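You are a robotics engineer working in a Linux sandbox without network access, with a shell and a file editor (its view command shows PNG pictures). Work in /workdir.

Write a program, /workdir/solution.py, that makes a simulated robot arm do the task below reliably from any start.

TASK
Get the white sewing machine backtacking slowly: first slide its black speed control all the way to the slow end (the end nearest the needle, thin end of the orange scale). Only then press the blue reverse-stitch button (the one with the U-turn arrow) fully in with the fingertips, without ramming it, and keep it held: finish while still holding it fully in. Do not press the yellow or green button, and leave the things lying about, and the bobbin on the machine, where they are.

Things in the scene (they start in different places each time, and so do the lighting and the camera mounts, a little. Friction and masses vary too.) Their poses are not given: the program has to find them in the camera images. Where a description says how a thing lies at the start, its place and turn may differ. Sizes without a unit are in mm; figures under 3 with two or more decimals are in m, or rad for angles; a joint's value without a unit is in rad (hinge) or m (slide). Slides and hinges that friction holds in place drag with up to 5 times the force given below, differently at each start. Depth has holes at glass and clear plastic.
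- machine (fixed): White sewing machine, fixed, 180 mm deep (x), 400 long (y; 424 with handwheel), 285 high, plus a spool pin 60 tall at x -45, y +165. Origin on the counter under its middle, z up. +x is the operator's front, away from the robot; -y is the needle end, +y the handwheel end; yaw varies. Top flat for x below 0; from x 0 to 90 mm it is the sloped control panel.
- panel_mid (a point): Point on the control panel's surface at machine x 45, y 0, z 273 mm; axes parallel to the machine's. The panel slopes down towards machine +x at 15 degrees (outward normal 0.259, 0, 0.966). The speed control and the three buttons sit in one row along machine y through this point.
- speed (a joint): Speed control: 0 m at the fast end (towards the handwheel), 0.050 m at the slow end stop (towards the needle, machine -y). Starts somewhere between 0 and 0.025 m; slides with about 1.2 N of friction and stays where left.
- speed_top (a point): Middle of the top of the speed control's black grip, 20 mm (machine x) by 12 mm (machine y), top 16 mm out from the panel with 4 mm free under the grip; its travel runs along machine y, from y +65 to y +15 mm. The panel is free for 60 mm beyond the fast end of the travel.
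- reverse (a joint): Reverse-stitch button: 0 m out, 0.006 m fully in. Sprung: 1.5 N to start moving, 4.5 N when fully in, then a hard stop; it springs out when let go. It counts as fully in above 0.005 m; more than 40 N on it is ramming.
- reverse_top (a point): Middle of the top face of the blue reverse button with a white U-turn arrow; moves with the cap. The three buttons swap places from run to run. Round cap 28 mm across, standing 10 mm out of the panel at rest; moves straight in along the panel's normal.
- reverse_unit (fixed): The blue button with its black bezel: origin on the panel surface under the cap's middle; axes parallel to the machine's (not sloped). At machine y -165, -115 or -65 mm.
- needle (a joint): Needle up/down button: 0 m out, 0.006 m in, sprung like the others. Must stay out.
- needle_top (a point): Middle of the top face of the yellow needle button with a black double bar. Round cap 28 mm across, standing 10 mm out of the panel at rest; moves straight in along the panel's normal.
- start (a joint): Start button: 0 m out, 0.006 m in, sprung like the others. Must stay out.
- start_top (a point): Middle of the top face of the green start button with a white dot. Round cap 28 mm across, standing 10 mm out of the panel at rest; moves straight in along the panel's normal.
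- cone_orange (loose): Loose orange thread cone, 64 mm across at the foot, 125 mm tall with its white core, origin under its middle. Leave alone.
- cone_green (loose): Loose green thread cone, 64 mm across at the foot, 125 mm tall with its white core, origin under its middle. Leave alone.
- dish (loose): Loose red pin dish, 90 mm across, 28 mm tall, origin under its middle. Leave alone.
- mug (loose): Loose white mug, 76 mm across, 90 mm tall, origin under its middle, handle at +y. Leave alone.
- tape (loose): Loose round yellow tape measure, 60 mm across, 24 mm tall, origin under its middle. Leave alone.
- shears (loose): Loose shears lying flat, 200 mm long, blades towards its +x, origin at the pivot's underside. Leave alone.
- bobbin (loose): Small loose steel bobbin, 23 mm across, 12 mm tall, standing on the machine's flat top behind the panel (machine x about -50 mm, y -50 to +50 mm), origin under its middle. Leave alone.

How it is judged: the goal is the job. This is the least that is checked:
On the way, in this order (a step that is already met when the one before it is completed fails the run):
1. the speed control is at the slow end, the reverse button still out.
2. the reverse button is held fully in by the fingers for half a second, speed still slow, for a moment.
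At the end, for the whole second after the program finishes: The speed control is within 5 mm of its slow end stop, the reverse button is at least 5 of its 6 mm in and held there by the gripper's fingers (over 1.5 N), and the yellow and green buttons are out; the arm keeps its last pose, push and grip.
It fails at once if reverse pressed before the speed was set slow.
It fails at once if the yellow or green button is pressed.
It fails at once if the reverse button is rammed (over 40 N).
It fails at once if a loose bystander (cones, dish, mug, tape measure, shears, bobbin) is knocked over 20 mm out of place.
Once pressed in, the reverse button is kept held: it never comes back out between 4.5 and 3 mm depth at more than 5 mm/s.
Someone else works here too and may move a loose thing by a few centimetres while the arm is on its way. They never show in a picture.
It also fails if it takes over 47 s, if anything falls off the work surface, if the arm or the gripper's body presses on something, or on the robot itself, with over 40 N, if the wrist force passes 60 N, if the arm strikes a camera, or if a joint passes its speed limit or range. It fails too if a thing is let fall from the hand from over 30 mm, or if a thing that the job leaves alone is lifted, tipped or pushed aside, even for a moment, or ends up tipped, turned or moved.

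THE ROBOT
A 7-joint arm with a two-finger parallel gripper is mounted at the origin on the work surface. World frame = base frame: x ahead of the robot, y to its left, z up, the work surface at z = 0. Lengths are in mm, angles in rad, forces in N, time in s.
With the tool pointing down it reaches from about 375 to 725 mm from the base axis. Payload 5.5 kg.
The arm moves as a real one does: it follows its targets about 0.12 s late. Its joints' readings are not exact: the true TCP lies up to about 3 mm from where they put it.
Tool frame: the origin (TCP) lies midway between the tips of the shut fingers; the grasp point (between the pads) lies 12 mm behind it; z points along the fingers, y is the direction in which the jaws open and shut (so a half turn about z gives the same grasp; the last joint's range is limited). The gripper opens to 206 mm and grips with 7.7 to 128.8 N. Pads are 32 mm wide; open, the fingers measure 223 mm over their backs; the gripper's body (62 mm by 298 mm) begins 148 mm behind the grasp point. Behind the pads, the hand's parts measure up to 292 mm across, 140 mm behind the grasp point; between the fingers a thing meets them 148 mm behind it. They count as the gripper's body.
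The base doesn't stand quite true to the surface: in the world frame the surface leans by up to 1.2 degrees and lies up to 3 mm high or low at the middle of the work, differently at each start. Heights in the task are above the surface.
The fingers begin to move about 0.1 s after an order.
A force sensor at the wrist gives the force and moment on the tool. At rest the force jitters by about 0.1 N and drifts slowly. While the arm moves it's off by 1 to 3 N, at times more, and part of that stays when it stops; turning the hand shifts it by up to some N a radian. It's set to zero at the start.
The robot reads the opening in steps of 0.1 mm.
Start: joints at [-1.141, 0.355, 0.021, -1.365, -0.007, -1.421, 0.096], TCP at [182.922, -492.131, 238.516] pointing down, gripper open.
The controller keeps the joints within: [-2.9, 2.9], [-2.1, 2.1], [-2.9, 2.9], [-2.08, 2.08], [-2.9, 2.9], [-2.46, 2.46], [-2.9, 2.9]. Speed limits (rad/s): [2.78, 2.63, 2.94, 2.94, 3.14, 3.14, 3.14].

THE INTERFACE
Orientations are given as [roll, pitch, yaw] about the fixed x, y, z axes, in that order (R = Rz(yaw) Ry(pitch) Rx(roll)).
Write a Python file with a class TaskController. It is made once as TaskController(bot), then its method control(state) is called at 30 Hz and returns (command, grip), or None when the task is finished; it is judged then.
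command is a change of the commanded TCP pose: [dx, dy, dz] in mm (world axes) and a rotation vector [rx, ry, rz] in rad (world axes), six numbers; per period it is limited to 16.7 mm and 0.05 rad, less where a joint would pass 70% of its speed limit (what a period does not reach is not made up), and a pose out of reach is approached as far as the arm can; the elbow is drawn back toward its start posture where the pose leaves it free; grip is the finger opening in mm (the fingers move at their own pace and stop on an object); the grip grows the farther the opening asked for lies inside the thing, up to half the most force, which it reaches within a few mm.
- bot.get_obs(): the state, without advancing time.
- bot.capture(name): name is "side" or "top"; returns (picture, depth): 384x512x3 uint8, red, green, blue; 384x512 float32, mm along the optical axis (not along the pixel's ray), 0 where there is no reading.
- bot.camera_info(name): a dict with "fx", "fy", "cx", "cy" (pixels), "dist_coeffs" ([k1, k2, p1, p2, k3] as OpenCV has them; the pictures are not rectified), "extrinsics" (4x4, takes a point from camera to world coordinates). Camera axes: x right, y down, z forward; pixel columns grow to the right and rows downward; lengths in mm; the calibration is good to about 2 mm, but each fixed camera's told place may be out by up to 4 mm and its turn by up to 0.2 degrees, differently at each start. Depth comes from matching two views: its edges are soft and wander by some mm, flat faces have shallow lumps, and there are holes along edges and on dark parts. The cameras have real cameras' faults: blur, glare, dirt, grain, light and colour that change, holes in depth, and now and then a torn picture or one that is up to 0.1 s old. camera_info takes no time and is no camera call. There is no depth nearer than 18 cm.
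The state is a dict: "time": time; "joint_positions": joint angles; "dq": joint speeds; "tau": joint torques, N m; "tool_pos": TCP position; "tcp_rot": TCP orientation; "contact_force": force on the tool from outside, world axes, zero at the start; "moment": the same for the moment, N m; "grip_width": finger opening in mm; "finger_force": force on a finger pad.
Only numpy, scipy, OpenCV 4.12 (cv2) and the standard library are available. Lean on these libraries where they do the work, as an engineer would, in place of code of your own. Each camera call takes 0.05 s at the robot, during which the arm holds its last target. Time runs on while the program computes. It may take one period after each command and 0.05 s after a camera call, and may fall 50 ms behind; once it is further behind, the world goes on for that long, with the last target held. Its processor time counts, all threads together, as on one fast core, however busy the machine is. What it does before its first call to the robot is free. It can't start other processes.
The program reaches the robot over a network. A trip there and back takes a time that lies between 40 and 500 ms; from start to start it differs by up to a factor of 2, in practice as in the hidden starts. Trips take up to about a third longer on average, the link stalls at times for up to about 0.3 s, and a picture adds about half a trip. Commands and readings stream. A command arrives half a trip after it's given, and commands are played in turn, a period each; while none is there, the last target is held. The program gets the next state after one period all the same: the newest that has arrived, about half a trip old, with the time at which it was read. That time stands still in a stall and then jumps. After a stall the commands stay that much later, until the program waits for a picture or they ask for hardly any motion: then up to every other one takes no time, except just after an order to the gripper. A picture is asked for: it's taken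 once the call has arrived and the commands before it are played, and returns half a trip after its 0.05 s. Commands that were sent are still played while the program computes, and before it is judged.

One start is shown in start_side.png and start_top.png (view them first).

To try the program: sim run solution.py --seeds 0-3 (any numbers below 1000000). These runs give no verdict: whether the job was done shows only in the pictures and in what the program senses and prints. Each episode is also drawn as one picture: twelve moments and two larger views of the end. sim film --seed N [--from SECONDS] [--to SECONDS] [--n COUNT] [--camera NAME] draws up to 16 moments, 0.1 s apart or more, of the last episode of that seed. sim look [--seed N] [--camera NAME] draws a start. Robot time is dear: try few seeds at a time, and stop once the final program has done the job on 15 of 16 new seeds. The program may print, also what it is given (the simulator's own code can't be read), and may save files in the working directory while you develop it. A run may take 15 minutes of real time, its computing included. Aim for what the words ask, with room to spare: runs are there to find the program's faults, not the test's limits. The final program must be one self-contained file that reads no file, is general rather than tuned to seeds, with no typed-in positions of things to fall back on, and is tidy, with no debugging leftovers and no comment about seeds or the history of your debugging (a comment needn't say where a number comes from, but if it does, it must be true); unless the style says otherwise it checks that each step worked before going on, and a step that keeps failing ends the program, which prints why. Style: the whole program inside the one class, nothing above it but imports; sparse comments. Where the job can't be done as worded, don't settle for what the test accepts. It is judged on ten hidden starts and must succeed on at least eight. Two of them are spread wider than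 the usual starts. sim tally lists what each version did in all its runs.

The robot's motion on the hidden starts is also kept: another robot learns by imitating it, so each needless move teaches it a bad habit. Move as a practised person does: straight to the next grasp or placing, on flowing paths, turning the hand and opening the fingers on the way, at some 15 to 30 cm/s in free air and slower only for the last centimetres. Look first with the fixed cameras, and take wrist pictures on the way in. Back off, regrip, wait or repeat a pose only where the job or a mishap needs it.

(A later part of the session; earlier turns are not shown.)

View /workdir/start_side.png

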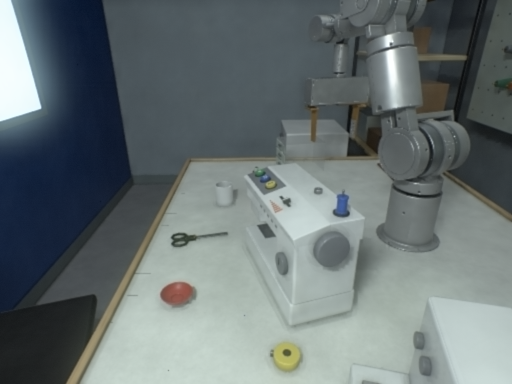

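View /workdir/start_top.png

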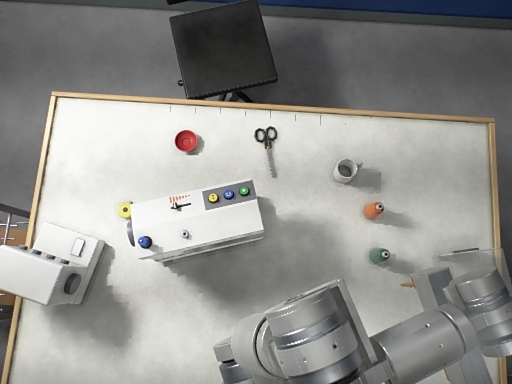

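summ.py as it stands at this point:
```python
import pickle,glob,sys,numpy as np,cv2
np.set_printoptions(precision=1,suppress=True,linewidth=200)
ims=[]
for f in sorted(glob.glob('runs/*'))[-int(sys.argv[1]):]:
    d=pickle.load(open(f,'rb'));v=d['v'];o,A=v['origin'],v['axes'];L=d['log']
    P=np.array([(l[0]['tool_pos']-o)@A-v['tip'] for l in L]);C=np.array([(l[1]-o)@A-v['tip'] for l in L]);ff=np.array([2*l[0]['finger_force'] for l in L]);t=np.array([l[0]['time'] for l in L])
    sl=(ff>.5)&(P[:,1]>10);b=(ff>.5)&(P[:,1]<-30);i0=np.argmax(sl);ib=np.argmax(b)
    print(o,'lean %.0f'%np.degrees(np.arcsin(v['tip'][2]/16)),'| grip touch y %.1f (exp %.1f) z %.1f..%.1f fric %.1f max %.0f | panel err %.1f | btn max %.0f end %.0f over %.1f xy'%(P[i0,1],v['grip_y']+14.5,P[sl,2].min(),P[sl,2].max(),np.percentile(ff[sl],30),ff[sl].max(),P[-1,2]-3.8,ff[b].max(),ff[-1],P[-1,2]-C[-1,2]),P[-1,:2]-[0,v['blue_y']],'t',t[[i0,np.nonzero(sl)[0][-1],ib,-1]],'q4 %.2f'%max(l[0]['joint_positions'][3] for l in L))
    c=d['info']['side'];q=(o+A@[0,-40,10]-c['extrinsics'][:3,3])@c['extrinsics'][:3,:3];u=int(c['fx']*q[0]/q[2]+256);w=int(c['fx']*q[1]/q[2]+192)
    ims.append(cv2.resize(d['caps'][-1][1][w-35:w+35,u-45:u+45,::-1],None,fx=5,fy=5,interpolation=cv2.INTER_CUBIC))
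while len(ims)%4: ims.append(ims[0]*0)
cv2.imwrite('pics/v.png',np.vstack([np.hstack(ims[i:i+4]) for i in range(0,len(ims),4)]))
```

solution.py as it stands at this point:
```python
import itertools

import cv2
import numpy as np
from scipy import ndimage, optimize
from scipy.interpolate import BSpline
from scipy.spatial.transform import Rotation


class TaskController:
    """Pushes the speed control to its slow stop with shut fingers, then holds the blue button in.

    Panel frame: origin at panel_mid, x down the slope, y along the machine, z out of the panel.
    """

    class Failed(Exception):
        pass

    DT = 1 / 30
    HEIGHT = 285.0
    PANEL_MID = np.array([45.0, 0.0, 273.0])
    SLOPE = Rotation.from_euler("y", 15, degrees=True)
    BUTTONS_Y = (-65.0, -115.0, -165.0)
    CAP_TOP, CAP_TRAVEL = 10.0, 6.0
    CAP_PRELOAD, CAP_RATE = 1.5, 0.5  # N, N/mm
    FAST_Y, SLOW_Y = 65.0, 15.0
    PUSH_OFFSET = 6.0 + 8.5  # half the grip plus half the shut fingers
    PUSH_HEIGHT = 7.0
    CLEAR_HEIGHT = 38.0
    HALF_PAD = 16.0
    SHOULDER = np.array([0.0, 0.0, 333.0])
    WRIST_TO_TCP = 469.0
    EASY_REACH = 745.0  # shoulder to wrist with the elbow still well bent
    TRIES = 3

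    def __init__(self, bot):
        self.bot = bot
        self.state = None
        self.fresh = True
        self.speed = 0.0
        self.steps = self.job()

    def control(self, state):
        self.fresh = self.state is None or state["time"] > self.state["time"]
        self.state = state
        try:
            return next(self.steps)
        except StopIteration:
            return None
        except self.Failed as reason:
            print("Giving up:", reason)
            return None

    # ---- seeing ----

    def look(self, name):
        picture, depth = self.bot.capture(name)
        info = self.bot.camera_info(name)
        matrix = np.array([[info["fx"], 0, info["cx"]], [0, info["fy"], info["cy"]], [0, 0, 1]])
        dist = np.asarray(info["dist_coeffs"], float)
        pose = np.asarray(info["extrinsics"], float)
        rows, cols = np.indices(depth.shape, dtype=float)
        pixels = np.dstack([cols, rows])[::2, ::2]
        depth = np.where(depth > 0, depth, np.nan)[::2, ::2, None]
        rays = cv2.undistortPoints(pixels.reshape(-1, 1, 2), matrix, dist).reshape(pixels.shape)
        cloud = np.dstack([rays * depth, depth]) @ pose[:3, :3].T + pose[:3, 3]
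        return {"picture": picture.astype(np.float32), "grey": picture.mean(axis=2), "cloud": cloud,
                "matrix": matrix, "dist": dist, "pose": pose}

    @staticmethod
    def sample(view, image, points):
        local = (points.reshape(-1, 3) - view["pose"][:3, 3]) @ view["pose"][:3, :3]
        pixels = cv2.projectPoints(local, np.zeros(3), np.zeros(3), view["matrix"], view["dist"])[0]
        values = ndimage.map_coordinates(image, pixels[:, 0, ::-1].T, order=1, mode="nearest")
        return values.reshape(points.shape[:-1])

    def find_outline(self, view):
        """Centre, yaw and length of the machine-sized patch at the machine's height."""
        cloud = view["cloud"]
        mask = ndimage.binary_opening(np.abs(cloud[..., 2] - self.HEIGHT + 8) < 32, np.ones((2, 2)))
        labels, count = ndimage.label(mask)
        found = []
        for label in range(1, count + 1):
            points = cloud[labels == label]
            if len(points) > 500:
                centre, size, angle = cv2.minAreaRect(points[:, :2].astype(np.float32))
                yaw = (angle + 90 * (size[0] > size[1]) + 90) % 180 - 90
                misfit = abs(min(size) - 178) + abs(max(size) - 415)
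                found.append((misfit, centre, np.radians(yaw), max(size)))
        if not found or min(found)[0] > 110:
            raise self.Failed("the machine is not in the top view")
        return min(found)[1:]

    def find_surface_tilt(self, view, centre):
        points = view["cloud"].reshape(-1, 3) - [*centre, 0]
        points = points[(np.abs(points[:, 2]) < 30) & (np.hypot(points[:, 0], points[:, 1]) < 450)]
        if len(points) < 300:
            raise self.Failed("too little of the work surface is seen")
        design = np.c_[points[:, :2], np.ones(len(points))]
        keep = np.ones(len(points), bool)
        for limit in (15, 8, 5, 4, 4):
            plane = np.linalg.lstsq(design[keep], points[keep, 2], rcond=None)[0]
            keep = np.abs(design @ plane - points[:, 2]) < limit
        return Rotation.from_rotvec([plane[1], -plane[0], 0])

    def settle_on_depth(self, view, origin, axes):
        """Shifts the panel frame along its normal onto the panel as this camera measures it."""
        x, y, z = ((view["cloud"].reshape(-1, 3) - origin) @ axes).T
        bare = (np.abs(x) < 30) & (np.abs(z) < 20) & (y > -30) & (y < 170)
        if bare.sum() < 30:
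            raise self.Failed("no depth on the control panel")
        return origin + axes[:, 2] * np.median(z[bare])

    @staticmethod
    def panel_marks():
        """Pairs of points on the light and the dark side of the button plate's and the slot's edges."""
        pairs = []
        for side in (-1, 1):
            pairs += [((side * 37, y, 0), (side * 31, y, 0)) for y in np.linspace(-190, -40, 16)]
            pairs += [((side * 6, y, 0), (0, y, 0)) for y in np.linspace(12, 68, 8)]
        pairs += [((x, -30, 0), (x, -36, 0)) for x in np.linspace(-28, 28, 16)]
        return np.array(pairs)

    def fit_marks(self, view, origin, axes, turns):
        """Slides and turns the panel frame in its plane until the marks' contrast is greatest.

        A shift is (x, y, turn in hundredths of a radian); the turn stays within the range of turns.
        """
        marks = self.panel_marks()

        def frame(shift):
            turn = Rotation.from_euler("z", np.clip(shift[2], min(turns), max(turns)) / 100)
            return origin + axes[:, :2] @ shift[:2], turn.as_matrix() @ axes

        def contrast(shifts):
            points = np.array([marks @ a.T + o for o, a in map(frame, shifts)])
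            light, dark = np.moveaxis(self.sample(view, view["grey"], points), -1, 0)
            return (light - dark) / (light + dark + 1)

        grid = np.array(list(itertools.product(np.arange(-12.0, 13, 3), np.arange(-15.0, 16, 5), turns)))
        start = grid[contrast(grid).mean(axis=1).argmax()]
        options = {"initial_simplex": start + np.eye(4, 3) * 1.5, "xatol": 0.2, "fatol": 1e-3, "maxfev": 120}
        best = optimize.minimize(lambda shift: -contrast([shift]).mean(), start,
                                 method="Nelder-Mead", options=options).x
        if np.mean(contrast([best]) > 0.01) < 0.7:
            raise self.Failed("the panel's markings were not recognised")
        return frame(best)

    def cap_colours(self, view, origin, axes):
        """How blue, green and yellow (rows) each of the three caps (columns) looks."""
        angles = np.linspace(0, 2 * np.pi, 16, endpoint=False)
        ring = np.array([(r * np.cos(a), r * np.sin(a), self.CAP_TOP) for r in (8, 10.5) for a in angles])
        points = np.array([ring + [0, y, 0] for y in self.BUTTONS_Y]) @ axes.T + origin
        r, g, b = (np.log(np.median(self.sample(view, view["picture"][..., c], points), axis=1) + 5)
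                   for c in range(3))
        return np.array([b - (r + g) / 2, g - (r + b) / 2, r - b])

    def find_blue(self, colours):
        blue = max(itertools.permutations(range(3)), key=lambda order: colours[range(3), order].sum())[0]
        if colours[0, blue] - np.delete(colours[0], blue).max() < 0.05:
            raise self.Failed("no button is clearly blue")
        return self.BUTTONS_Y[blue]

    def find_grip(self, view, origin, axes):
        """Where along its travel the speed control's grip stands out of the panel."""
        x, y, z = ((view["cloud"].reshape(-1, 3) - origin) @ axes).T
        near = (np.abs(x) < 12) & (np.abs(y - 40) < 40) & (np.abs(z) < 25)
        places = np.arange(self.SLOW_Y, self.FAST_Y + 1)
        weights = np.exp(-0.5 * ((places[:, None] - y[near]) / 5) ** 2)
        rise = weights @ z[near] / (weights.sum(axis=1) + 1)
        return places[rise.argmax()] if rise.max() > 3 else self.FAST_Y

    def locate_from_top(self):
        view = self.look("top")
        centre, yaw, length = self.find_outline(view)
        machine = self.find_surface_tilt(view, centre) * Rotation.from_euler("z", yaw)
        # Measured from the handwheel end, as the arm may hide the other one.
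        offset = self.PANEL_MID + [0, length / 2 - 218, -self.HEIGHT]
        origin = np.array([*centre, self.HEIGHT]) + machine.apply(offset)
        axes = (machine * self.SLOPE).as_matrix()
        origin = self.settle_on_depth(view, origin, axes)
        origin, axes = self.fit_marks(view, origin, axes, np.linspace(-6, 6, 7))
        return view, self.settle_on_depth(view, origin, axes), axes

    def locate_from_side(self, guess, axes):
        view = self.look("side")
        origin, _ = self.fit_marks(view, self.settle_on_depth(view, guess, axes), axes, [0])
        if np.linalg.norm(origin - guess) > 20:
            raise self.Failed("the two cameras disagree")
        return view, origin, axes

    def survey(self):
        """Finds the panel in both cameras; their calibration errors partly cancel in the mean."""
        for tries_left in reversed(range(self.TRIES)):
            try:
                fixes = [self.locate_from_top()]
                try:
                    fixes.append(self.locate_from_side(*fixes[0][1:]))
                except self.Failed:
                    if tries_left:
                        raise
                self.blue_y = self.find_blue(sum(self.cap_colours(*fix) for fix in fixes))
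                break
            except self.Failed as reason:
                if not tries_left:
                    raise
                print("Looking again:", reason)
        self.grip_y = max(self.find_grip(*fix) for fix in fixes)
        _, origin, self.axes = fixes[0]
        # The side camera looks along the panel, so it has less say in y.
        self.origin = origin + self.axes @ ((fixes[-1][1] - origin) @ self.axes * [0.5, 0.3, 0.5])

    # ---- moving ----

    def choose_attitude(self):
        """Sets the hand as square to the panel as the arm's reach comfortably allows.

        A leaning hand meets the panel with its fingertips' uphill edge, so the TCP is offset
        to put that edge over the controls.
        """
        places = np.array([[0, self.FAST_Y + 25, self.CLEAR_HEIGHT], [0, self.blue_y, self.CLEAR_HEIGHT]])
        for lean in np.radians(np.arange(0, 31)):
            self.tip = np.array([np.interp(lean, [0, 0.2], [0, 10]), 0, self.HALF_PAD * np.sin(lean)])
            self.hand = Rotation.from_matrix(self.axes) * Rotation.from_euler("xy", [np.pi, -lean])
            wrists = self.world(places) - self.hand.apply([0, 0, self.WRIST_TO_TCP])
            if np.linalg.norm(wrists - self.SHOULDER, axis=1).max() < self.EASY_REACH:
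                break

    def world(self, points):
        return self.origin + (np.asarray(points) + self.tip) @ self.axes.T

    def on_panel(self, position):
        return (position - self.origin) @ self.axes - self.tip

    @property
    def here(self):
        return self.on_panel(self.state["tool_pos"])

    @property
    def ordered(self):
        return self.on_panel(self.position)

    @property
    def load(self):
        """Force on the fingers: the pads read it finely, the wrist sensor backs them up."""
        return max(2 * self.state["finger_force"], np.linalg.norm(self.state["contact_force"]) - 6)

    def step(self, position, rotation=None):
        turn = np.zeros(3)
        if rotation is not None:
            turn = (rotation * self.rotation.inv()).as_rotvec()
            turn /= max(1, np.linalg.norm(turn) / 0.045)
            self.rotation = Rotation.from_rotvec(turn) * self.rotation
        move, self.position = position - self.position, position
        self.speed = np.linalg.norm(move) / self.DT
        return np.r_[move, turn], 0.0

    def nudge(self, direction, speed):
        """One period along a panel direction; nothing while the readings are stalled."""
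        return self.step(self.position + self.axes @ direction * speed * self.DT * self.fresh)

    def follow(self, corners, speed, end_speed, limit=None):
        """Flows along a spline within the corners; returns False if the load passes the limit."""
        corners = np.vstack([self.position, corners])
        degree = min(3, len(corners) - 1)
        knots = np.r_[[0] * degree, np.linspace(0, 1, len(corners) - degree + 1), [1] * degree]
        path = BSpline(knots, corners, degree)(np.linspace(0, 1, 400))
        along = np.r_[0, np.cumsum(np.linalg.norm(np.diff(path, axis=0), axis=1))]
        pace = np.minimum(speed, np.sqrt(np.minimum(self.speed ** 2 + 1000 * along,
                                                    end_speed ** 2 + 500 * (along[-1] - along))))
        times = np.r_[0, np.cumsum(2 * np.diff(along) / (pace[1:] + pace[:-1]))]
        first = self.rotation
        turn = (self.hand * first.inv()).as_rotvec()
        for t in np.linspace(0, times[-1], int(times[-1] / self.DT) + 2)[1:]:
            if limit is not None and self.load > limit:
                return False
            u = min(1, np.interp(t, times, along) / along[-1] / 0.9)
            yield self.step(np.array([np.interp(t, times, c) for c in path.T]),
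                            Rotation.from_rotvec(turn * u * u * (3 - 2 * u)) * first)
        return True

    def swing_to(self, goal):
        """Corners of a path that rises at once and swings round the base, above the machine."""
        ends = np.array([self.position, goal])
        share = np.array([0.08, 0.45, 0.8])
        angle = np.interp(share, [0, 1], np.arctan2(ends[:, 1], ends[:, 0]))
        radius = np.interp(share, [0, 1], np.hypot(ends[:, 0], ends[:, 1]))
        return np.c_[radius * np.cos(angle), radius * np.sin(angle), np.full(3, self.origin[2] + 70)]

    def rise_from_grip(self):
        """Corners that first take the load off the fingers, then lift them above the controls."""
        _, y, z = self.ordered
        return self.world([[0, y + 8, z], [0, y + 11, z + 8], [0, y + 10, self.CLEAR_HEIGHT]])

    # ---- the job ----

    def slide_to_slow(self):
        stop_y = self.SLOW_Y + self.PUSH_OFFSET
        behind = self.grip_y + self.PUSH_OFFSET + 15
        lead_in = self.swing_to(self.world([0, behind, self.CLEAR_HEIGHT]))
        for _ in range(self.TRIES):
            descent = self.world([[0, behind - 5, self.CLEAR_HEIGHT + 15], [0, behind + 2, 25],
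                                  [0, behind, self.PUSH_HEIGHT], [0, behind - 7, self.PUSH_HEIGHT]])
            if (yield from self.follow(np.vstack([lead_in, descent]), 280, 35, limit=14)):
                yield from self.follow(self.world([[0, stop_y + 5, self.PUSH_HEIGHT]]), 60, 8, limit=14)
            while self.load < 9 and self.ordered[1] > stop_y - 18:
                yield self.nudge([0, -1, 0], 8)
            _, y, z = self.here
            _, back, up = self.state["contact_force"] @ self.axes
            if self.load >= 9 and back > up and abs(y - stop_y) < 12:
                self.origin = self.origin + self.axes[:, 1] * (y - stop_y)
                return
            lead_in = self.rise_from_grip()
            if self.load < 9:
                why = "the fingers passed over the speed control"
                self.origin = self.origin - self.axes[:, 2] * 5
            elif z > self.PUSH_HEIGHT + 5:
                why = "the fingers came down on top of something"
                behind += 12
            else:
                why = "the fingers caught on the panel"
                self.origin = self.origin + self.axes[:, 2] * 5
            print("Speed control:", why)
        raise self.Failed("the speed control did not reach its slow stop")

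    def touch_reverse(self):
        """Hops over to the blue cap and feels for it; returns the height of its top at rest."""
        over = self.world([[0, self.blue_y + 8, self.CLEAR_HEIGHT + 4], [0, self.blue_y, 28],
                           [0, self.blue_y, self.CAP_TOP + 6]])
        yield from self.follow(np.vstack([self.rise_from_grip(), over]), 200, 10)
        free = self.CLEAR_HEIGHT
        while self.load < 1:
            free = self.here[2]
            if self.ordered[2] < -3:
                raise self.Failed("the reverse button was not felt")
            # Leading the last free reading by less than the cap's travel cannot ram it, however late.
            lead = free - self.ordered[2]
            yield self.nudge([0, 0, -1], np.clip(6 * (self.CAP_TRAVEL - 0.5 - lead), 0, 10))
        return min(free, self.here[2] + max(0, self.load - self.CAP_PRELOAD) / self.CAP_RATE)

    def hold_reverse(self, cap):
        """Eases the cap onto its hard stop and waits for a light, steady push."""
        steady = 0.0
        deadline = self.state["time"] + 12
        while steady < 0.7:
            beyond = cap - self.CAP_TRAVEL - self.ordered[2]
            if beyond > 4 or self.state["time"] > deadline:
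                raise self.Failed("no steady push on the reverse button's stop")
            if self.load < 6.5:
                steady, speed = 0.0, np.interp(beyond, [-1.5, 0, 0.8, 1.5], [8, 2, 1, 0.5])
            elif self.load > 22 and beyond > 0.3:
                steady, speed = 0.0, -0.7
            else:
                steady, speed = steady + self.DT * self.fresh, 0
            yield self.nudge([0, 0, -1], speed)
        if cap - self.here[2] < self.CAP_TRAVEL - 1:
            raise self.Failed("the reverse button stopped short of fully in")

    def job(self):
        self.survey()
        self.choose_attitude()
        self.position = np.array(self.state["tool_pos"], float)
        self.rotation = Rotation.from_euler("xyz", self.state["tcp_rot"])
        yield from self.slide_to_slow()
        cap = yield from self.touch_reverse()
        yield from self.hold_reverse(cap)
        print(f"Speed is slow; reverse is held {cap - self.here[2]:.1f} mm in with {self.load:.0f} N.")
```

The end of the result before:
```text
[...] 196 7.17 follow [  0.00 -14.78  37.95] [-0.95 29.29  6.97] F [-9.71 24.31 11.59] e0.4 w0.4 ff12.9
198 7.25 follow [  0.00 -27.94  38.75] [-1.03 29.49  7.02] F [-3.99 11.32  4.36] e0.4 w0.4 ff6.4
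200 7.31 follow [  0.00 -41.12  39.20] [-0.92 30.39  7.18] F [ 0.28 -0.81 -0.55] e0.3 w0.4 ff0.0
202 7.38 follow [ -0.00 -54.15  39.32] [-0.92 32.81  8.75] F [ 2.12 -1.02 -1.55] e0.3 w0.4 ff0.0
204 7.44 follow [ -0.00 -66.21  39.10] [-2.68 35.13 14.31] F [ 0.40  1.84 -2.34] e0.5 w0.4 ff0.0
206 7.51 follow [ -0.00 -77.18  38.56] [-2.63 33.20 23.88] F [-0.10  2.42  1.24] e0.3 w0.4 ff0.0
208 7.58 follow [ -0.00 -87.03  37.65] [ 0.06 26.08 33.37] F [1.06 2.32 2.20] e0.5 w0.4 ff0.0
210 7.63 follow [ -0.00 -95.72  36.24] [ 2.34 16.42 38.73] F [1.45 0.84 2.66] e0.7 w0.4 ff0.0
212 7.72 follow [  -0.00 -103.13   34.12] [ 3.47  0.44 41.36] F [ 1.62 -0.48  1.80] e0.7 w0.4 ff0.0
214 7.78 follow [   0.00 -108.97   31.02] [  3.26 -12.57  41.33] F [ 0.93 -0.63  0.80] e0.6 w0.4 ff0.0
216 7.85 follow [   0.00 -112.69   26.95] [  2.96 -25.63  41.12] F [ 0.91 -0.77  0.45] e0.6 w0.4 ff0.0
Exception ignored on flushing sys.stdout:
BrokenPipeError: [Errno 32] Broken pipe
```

```bash
cd /workdir; python3 - <<'E'
s=open('solution.py').read()
s=s.replace("PUSH_HEIGHT = 7.0","PUSH_HEIGHT = 8.0")
s=s.replace('''        pace = np.minimum(speed, np.sqrt(np.minimum(self.speed ** 2 + 1000 * along,
                                                    end_speed ** 2 + 500 * (along[-1] - along))))
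''','''        left = along[-1] - along
        pace = np.min([np.sqrt(self.speed ** 2 + 1000 * along), np.sqrt(end_speed ** 2 + 600 * left),
                       end_speed + 3 * left], axis=0).clip(max=speed)
''')
s=s.replace("descent]), 280, 35,","descent]), 280, 20,").replace("[[0, stop_y + 5, self.PUSH_HEIGHT]]), 60, 8,","[[0, stop_y + 4, self.PUSH_HEIGHT]]), 60, 6,").replace("self.nudge([0, -1, 0], 8)","self.nudge([0, -1, 0], 6)")
s=s.replace("self.load < 9","self.load < self.STOP_LOAD").replace("self.load >= 9","self.load >= self.STOP_LOAD")
s=s.replace("    CLEAR_HEIGHT =","    STOP_LOAD = 8.5  # N, above the speed control's worst friction\n    CLEAR_HEIGHT =")
open('solution.py','w').write(s)
E
for dz in 11 -9; do (cat solution.py wrap.txt; echo "    def survey(s):
        super().survey(); s.origin=s.origin+s.axes[:,2]*$dz") > dev2.py; sim run dev2.py --seeds 22; done; python3 summ.py 2
```

```text
seed 22: ran (21.9 s, 0.06 s of it while the program computed)
  peaks (forces smoothed over 0.04 s; joint_speed as a share of its limit): {'wrist_N': 19.22, 'joint_speed': 0.18}
  printed:
    Speed control: the fingers passed over the speed control
    Speed is slow; reverse is held 6.3 mm in with 10 N.
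seed 22 drawn, picture: /workdir/pics/film_33_22.png
1 run
seed 22: stopped at 4.91 s: the force at the wrist passed 60 N (4.91 s)
  peaks (forces smoothed over 0.04 s; joint_speed as a share of its limit): {'wrist_N': 60.39, 'joint_speed': 0.18}
seed 22 drawn, picture: /workdir/pics/film_34_22.png
1 run
[510.4  56.  274.2] lean 12 | grip touch y 75.1 (exp 77.5) z 7.3..8.3 fric 2.9 max 16 | panel err 2.0 | btn max 9 end 8 over 0.9 xy [ 0.1 -0.3] t [ 5.   7.2  9.3 11.4] q4 -0.98
[505.5 101.9 277.9] lean 16 | grip touch y 77.5 (exp 78.5) z 8.1..9.4 fric 2.7 max 19 | panel err -6.3 | btn max 10 end 10 over 0.8 xy [-0.2 -0.4] t [11.8 14.6 18.1 20.1] q4 -0.99
```

```bash
cd /workdir; sed -i 's/PUSH_HEIGHT = 8.0/PUSH_HEIGHT = 9.0  # errs high: passing over the grip can be retried, hitting the panel cannot/' solution.py; cat solution.py wrap.txt > dev.py; sim run dev.py --seeds 100-105 | grep -v drawn; python3 summ.py 6; cat solution.py
```

View /workdir/pics/v.png

```text
seed 100: ran (12.53 s, 0.07 s of it while the program computed)
  peaks (forces smoothed over 0.04 s; joint_speed as a share of its limit): {'wrist_N': 18.78, 'joint_speed': 0.17}
  printed:
    Speed is slow; reverse is held 6.4 mm in with 14 N.
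seed 101: ran (14.02 s, 0.07 s of it while the program computed)
  peaks (forces smoothed over 0.04 s; joint_speed as a share of its limit): {'wrist_N': 15.65, 'joint_speed': 0.17}
  printed:
    Speed is slow; reverse is held 6.1 mm in with 7 N.
seed 102: ran (13.57 s, 0.06 s of it while the program computed)
  peaks (forces smoothed over 0.04 s; joint_speed as a share of its limit): {'wrist_N': 14.95, 'joint_speed': 0.18}
  printed:
    Speed is slow; reverse is held 6.0 mm in with 9 N.
seed 103: ran (15.13 s, 0.07 s of it while the program computed)
  peaks (forces smoothed over 0.04 s; joint_speed as a share of its limit): {'wrist_N': 13.16, 'joint_speed': 0.18}
  printed:
    Speed is slow; reverse is held 6.2 mm in with 7 N.
seed 104: ran (17.14 s, 0.05 s of it while the program computed)
  peaks (forces smoothed over 0.04 s; joint_speed as a share of its limit): {'wrist_N': 12.01, 'joint_speed': 0.18}
  printed:
    Speed is slow; reverse is held 6.0 mm in with 7 N.
seed 105: ran (17.75 s, 0.05 s of it while the program computed)
  peaks (forces smoothed over 0.04 s; joint_speed as a share of its limit): {'wrist_N': 12.23, 'joint_speed': 0.18}
  printed:
    Speed is slow; reverse is held 6.0 mm in with 7 N.
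6 run
[553.8  76.2 270.9] lean 18 | grip touch y 54.5 (exp 56.5) z 9.3..9.7 fric 2.3 max 16 | panel err 1.0 | btn max 14 end 14 over 1.1 xy [ 0.  -0.4] t [ 4.8  5.8  8.2 10.9] q4 -1.07
[523.9  79.4 268.3] lean 12 | grip touch y 70.4 (exp 68.5) z 9.3..10.6 fric 3.8 max 15 | panel err 2.0 | btn max 7 end 7 over 1.3 xy [ 0.  -0.4] t [ 5.2  7.7  9.9 12.3] q4 -1.03
[510.4 203.5 272.9] lean 15 | grip touch y 62.9 (exp 65.5) z 9.3..11.7 fric 3.3 max 15 | panel err -0.0 | btn max 10 end 9 over 0.8 xy [-0.2 -0.6] t [ 5.5  7.8 10.3 11.9] q4 -0.99
[ 620.1 -111.5  271.9] lean 30 | grip touch y 58.2 (exp 63.5) z 9.6..10.0 fric 5.6 max 13 | panel err -2.0 | btn max 7 end 7 over 1.3 xy [0.8 0.3] t [ 4.7  7.5 10.4 13.5] q4 -0.85
[598.3 195.5 273.9] lean 29 | grip touch y 72.5 (exp 72.5) z 9.2..10.8 fric 1.8 max 12 | panel err 0.9 | btn max 8 end 7 over 2.1 xy [ 0.1 -0.4] t [ 5.5  8.1 10.5 15.5] q4 -1.08
[618.1 138.8 275.1] lean 29 | grip touch y 64.5 (exp 66.5) z 9.2..10.2 fric 4.6 max 12 | panel err 0.1 | btn max 8 end 7 over 2.4 xy [ 0.  -0.4] t [ 5.3  8.2 10.5 16.2] q4 -1.10
import itertools

import cv2
import numpy as np
from scipy import ndimage, optimize
from scipy.interpolate import BSpline
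from scipy.spatial.transform import Rotation


class TaskController:
    """Pushes the speed control to its slow stop with shut fingers, then holds the blue button in.

    Panel frame: origin at panel_mid, x down the slope, y along the machine, z out of the panel.
    """

    class Failed(Exception):
        pass

    DT = 1 / 30
    HEIGHT = 285.0
    PANEL_MID = np.array([45.0, 0.0, 273.0])
    SLOPE = Rotation.from_euler("y", 15, degrees=True)
    BUTTONS_Y = (-65.0, -115.0, -165.0)
    CAP_TOP, CAP_TRAVEL = 10.0, 6.0
    CAP_PRELOAD, CAP_RATE = 1.5, 0.5  # N, N/mm
    FAST_Y, SLOW_Y = 65.0, 15.0
    PUSH_OFFSET = 6.0 + 8.5  # half the grip plus half the shut fingers
    PUSH_HEIGHT = 9.0  # errs high: passing over the grip can be retried, hitting the panel cannot
    STOP_LOAD = 8.5  # N, above the speed control's worst friction
    CLEAR_HEIGHT = 38.0
    HALF_PAD = 16.0
    SHOULDER = np.array([0.0, 0.0, 333.0])
    WRIST_TO_TCP = 469.0
    EASY_REACH = 745.0  # shoulder to wrist with the elbow still well bent
    TRIES = 3

    def __init__(self, bot):
        self.bot = bot
        self.state = None
        self.fresh = True
        self.speed = 0.0
        self.steps = self.job()

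    def control(self, state):
        self.fresh = self.state is None or state["time"] > self.state["time"]
        self.state = state
        try:
            return next(self.steps)
        except StopIteration:
            return None
        except self.Failed as reason:
            print("Giving up:", reason)
            return None

    # ---- seeing ----

    def look(self, name):
        picture, depth = self.bot.capture(name)
        info = self.bot.camera_info(name)
        matrix = np.array([[info["fx"], 0, info["cx"]], [0, info["fy"], info["cy"]], [0, 0, 1]])
        dist = np.asarray(info["dist_coeffs"], float)
        pose = np.asarray(info["extrinsics"], float)
        rows, cols = np.indices(depth.shape, dtype=float)
        pixels = np.dstack([cols, rows])[::2, ::2]
        depth = np.where(depth > 0, depth, np.nan)[::2, ::2, None]
        rays = cv2.undistortPoints(pixels.reshape(-1, 1, 2), matrix, dist).reshape(pixels.shape)
        cloud = np.dstack([rays * depth, depth]) @ pose[:3, :3].T + pose[:3, 3]
        return {"picture": picture.astype(np.float32), "grey": picture.mean(axis=2), "cloud": cloud,
                "matrix": matrix, "dist": dist, "pose": pose}

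    @staticmethod
    def sample(view, image, points):
        local = (points.reshape(-1, 3) - view["pose"][:3, 3]) @ view["pose"][:3, :3]
        pixels = cv2.projectPoints(local, np.zeros(3), np.zeros(3), view["matrix"], view["dist"])[0]
        values = ndimage.map_coordinates(image, pixels[:, 0, ::-1].T, order=1, mode="nearest")
        return values.reshape(points.shape[:-1])

    def find_outline(self, view):
        """Centre, yaw and length of the machine-sized patch at the machine's height."""
        cloud = view["cloud"]
        mask = ndimage.binary_opening(np.abs(cloud[..., 2] - self.HEIGHT + 8) < 32, np.ones((2, 2)))
        labels, count = ndimage.label(mask)
        found = []
        for label in range(1, count + 1):
            points = cloud[labels == label]
            if len(points) > 500:
                centre, size, angle = cv2.minAreaRect(points[:, :2].astype(np.float32))
                yaw = (angle + 90 * (size[0] > size[1]) + 90) % 180 - 90
                misfit = abs(min(size) - 178) + abs(max(size) - 415)
                found.append((misfit, centre, np.radians(yaw), max(size)))
        if not found or min(found)[0] > 110:
            raise self.Failed("the machine is not in the top view")
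        return min(found)[1:]

    def find_surface_tilt(self, view, centre):
        points = view["cloud"].reshape(-1, 3) - [*centre, 0]
        points = points[(np.abs(points[:, 2]) < 30) & (np.hypot(points[:, 0], points[:, 1]) < 450)]
        if len(points) < 300:
            raise self.Failed("too little of the work surface is seen")
        design = np.c_[points[:, :2], np.ones(len(points))]
        keep = np.ones(len(points), bool)
        for limit in (15, 8, 5, 4, 4):
            plane = np.linalg.lstsq(design[keep], points[keep, 2], rcond=None)[0]
            keep = np.abs(design @ plane - points[:, 2]) < limit
        return Rotation.from_rotvec([plane[1], -plane[0], 0])

    def settle_on_depth(self, view, origin, axes):
        """Shifts the panel frame along its normal onto the panel as this camera measures it."""
        x, y, z = ((view["cloud"].reshape(-1, 3) - origin) @ axes).T
        bare = (np.abs(x) < 30) & (np.abs(z) < 20) & (y > -30) & (y < 170)
        if bare.sum() < 30:
            raise self.Failed("no depth on the control panel")
        return origin + axes[:, 2] * np.median(z[bare])

    @staticmethod
    def panel_marks():
        """Pairs of points on the light and the dark side of the button plate's and the slot's edges."""
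        pairs = []
        for side in (-1, 1):
            pairs += [((side * 37, y, 0), (side * 31, y, 0)) for y in np.linspace(-190, -40, 16)]
            pairs += [((side * 6, y, 0), (0, y, 0)) for y in np.linspace(12, 68, 8)]
        pairs += [((x, -30, 0), (x, -36, 0)) for x in np.linspace(-28, 28, 16)]
        return np.array(pairs)

    def fit_marks(self, view, origin, axes, turns):
        """Slides and turns the panel frame in its plane until the marks' contrast is greatest.

        A shift is (x, y, turn in hundredths of a radian); the turn stays within the range of turns.
        """
        marks = self.panel_marks()

        def frame(shift):
            turn = Rotation.from_euler("z", np.clip(shift[2], min(turns), max(turns)) / 100)
            return origin + axes[:, :2] @ shift[:2], turn.as_matrix() @ axes

        def contrast(shifts):
            points = np.array([marks @ a.T + o for o, a in map(frame, shifts)])
            light, dark = np.moveaxis(self.sample(view, view["grey"], points), -1, 0)
            return (light - dark) / (light + dark + 1)

        grid = np.array(list(itertools.product(np.arange(-12.0, 13, 3), np.arange(-15.0, 16, 5), turns)))
        start = grid[contrast(grid).mean(axis=1).argmax()]
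        options = {"initial_simplex": start + np.eye(4, 3) * 1.5, "xatol": 0.2, "fatol": 1e-3, "maxfev": 120}
        best = optimize.minimize(lambda shift: -contrast([shift]).mean(), start,
                                 method="Nelder-Mead", options=options).x
        if np.mean(contrast([best]) > 0.01) < 0.7:
            raise self.Failed("the panel's markings were not recognised")
        return frame(best)

    def cap_colours(self, view, origin, axes):
        """How blue, green and yellow (rows) each of the three caps (columns) looks."""
        angles = np.linspace(0, 2 * np.pi, 16, endpoint=False)
        ring = np.array([(r * np.cos(a), r * np.sin(a), self.CAP_TOP) for r in (8, 10.5) for a in angles])
        points = np.array([ring + [0, y, 0] for y in self.BUTTONS_Y]) @ axes.T + origin
        r, g, b = (np.log(np.median(self.sample(view, view["picture"][..., c], points), axis=1) + 5)
                   for c in range(3))
        return np.array([b - (r + g) / 2, g - (r + b) / 2, r - b])

    def find_blue(self, colours):
        blue = max(itertools.permutations(range(3)), key=lambda order: colours[range(3), order].sum())[0]
        if colours[0, blue] - np.delete(colours[0], blue).max() < 0.05:
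            raise self.Failed("no button is clearly blue")
        return self.BUTTONS_Y[blue]

    def find_grip(self, view, origin, axes):
        """Where along its travel the speed control's grip stands out of the panel."""
        x, y, z = ((view["cloud"].reshape(-1, 3) - origin) @ axes).T
        near = (np.abs(x) < 12) & (np.abs(y - 40) < 40) & (np.abs(z) < 25)
        places = np.arange(self.SLOW_Y, self.FAST_Y + 1)
        weights = np.exp(-0.5 * ((places[:, None] - y[near]) / 5) ** 2)
        rise = weights @ z[near] / (weights.sum(axis=1) + 1)
        return places[rise.argmax()] if rise.max() > 3 else self.FAST_Y

    def locate_from_top(self):
        view = self.look("top")
        centre, yaw, length = self.find_outline(view)
        machine = self.find_surface_tilt(view, centre) * Rotation.from_euler("z", yaw)
        # Measured from the handwheel end, as the arm may hide the other one.
        offset = self.PANEL_MID + [0, length / 2 - 218, -self.HEIGHT]
        origin = np.array([*centre, self.HEIGHT]) + machine.apply(offset)
        axes = (machine * self.SLOPE).as_matrix()
        origin = self.settle_on_depth(view, origin, axes)
        origin, axes = self.fit_marks(view, origin, axes, np.linspace(-6, 6, 7))
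        return view, self.settle_on_depth(view, origin, axes), axes

    def locate_from_side(self, guess, axes):
        view = self.look("side")
        origin, _ = self.fit_marks(view, self.settle_on_depth(view, guess, axes), axes, [0])
        if np.linalg.norm(origin - guess) > 20:
            raise self.Failed("the two cameras disagree")
        return view, origin, axes

    def survey(self):
        """Finds the panel in both cameras; their calibration errors partly cancel in the mean."""
        for tries_left in reversed(range(self.TRIES)):
            try:
                fixes = [self.locate_from_top()]
                try:
                    fixes.append(self.locate_from_side(*fixes[0][1:]))
                except self.Failed:
                    if tries_left:
                        raise
                self.blue_y = self.find_blue(sum(self.cap_colours(*fix) for fix in fixes))
                break
            except self.Failed as reason:
                if not tries_left:
                    raise
                print("Looking again:", reason)
        self.grip_y = max(self.find_grip(*fix) for fix in fixes)
        _, origin, self.axes = fixes[0]
        # The side camera looks along the panel, so it has less say in y.
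        self.origin = origin + self.axes @ ((fixes[-1][1] - origin) @ self.axes * [0.5, 0.3, 0.5])

    # ---- moving ----

    def choose_attitude(self):
        """Sets the hand as square to the panel as the arm's reach comfortably allows.

        A leaning hand meets the panel with its fingertips' uphill edge, so the TCP is offset
        to put that edge over the controls.
        """
        places = np.array([[0, self.FAST_Y + 25, self.CLEAR_HEIGHT], [0, self.blue_y, self.CLEAR_HEIGHT]])
        for lean in np.radians(np.arange(0, 31)):
            self.tip = np.array([np.interp(lean, [0, 0.2], [0, 10]), 0, self.HALF_PAD * np.sin(lean)])
            self.hand = Rotation.from_matrix(self.axes) * Rotation.from_euler("xy", [np.pi, -lean])
            wrists = self.world(places) - self.hand.apply([0, 0, self.WRIST_TO_TCP])
            if np.linalg.norm(wrists - self.SHOULDER, axis=1).max() < self.EASY_REACH:
                break

    def world(self, points):
        return self.origin + (np.asarray(points) + self.tip) @ self.axes.T

    def on_panel(self, position):
        return (position - self.origin) @ self.axes - self.tip

    @property
    def here(self):
        return self.on_panel(self.state["tool_pos"])

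    @property
    def ordered(self):
        return self.on_panel(self.position)

    @property
    def load(self):
        """Force on the fingers: the pads read it finely, the wrist sensor backs them up."""
        return max(2 * self.state["finger_force"], np.linalg.norm(self.state["contact_force"]) - 6)

    def step(self, position, rotation=None):
        turn = np.zeros(3)
        if rotation is not None:
            turn = (rotation * self.rotation.inv()).as_rotvec()
            turn /= max(1, np.linalg.norm(turn) / 0.045)
            self.rotation = Rotation.from_rotvec(turn) * self.rotation
        move, self.position = position - self.position, position
        self.speed = np.linalg.norm(move) / self.DT
        return np.r_[move, turn], 0.0

    def nudge(self, direction, speed):
        """One period along a panel direction; nothing while the readings are stalled."""
        return self.step(self.position + self.axes @ direction * speed * self.DT * self.fresh)

    def follow(self, corners, speed, end_speed, limit=None):
        """Flows along a spline within the corners; returns False if the load passes the limit."""
        corners = np.vstack([self.position, corners])
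        degree = min(3, len(corners) - 1)
        knots = np.r_[[0] * degree, np.linspace(0, 1, len(corners) - degree + 1), [1] * degree]
        path = BSpline(knots, corners, degree)(np.linspace(0, 1, 400))
        along = np.r_[0, np.cumsum(np.linalg.norm(np.diff(path, axis=0), axis=1))]
        left = along[-1] - along
        pace = np.min([np.sqrt(self.speed ** 2 + 1000 * along), np.sqrt(end_speed ** 2 + 600 * left),
                       end_speed + 3 * left], axis=0).clip(max=speed)
        times = np.r_[0, np.cumsum(2 * np.diff(along) / (pace[1:] + pace[:-1]))]
        first = self.rotation
        turn = (self.hand * first.inv()).as_rotvec()
        for t in np.linspace(0, times[-1], int(times[-1] / self.DT) + 2)[1:]:
            if limit is not None and self.load > limit:
                return False
            u = min(1, np.interp(t, times, along) / along[-1] / 0.9)
            yield self.step(np.array([np.interp(t, times, c) for c in path.T]),
                            Rotation.from_rotvec(turn * u * u * (3 - 2 * u)) * first)
        return True

    def swing_to(self, goal):
        """Corners of a path that rises at once and swings round the base, above the machine."""
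        ends = np.array([self.position, goal])
        share = np.array([0.08, 0.45, 0.8])
        angle = np.interp(share, [0, 1], np.arctan2(ends[:, 1], ends[:, 0]))
        radius = np.interp(share, [0, 1], np.hypot(ends[:, 0], ends[:, 1]))
        return np.c_[radius * np.cos(angle), radius * np.sin(angle), np.full(3, self.origin[2] + 70)]

    def rise_from_grip(self):
        """Corners that first take the load off the fingers, then lift them above the controls."""
        _, y, z = self.ordered
        return self.world([[0, y + 8, z], [0, y + 11, z + 8], [0, y + 10, self.CLEAR_HEIGHT]])

    # ---- the job ----

    def slide_to_slow(self):
        stop_y = self.SLOW_Y + self.PUSH_OFFSET
        behind = self.grip_y + self.PUSH_OFFSET + 15
        lead_in = self.swing_to(self.world([0, behind, self.CLEAR_HEIGHT]))
        for _ in range(self.TRIES):
            descent = self.world([[0, behind - 5, self.CLEAR_HEIGHT + 15], [0, behind + 2, 25],
                                  [0, behind, self.PUSH_HEIGHT], [0, behind - 7, self.PUSH_HEIGHT]])
            if (yield from self.follow(np.vstack([lead_in, descent]), 280, 20, limit=14)):
                yield from self.follow(self.world([[0, stop_y + 4, self.PUSH_HEIGHT]]), 60, 6, limit=14)
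            while self.load < self.STOP_LOAD and self.ordered[1] > stop_y - 18:
                yield self.nudge([0, -1, 0], 6)
            _, y, z = self.here
            _, back, up = self.state["contact_force"] @ self.axes
            if self.load >= self.STOP_LOAD and back > up and abs(y - stop_y) < 12:
                self.origin = self.origin + self.axes[:, 1] * (y - stop_y)
                return
            lead_in = self.rise_from_grip()
            if self.load < self.STOP_LOAD:
                why = "the fingers passed over the speed control"
                self.origin = self.origin - self.axes[:, 2] * 5
            elif z > self.PUSH_HEIGHT + 5:
                why = "the fingers came down on top of something"
                behind += 12
            else:
                why = "the fingers caught on the panel"
                self.origin = self.origin + self.axes[:, 2] * 5
            print("Speed control:", why)
        raise self.Failed("the speed control did not reach its slow stop")

    def touch_reverse(self):
        """Hops over to the blue cap and feels for it; returns the height of its top at rest."""
        over = self.world([[0, self.blue_y + 8, self.CLEAR_HEIGHT + 4], [0, self.blue_y, 28],
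                           [0, self.blue_y, self.CAP_TOP + 6]])
        yield from self.follow(np.vstack([self.rise_from_grip(), over]), 200, 10)
        free = self.CLEAR_HEIGHT
        while self.load < 1:
            free = self.here[2]
            if self.ordered[2] < -3:
                raise self.Failed("the reverse button was not felt")
            # Leading the last free reading by less than the cap's travel cannot ram it, however late.
            lead = free - self.ordered[2]
            yield self.nudge([0, 0, -1], np.clip(6 * (self.CAP_TRAVEL - 0.5 - lead), 0, 10))
        return min(free, self.here[2] + max(0, self.load - self.CAP_PRELOAD) / self.CAP_RATE)

    def hold_reverse(self, cap):
        """Eases the cap onto its hard stop and waits for a light, steady push."""
        steady = 0.0
        deadline = self.state["time"] + 12
        while steady < 0.7:
            beyond = cap - self.CAP_TRAVEL - self.ordered[2]
            if beyond > 4 or self.state["time"] > deadline:
                raise self.Failed("no steady push on the reverse button's stop")
            if self.load < 6.5:
                steady, speed = 0.0, np.interp(beyond, [-1.5, 0, 0.8, 1.5], [8, 2, 1, 0.5])
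            elif self.load > 22 and beyond > 0.3:
                steady, speed = 0.0, -0.7
            else:
                steady, speed = steady + self.DT * self.fresh, 0
            yield self.nudge([0, 0, -1], speed)
        if cap - self.here[2] < self.CAP_TRAVEL - 1:
            raise self.Failed("the reverse button stopped short of fully in")

    def job(self):
        self.survey()
        self.choose_attitude()
        self.position = np.array(self.state["tool_pos"], float)
        self.rotation = Rotation.from_euler("xyz", self.state["tcp_rot"])
        yield from self.slide_to_slow()
        cap = yield from self.touch_reverse()
        yield from self.hold_reverse(cap)
        print(f"Speed is slow; reverse is held {cap - self.here[2]:.1f} mm in with {self.load:.0f} N.")
```

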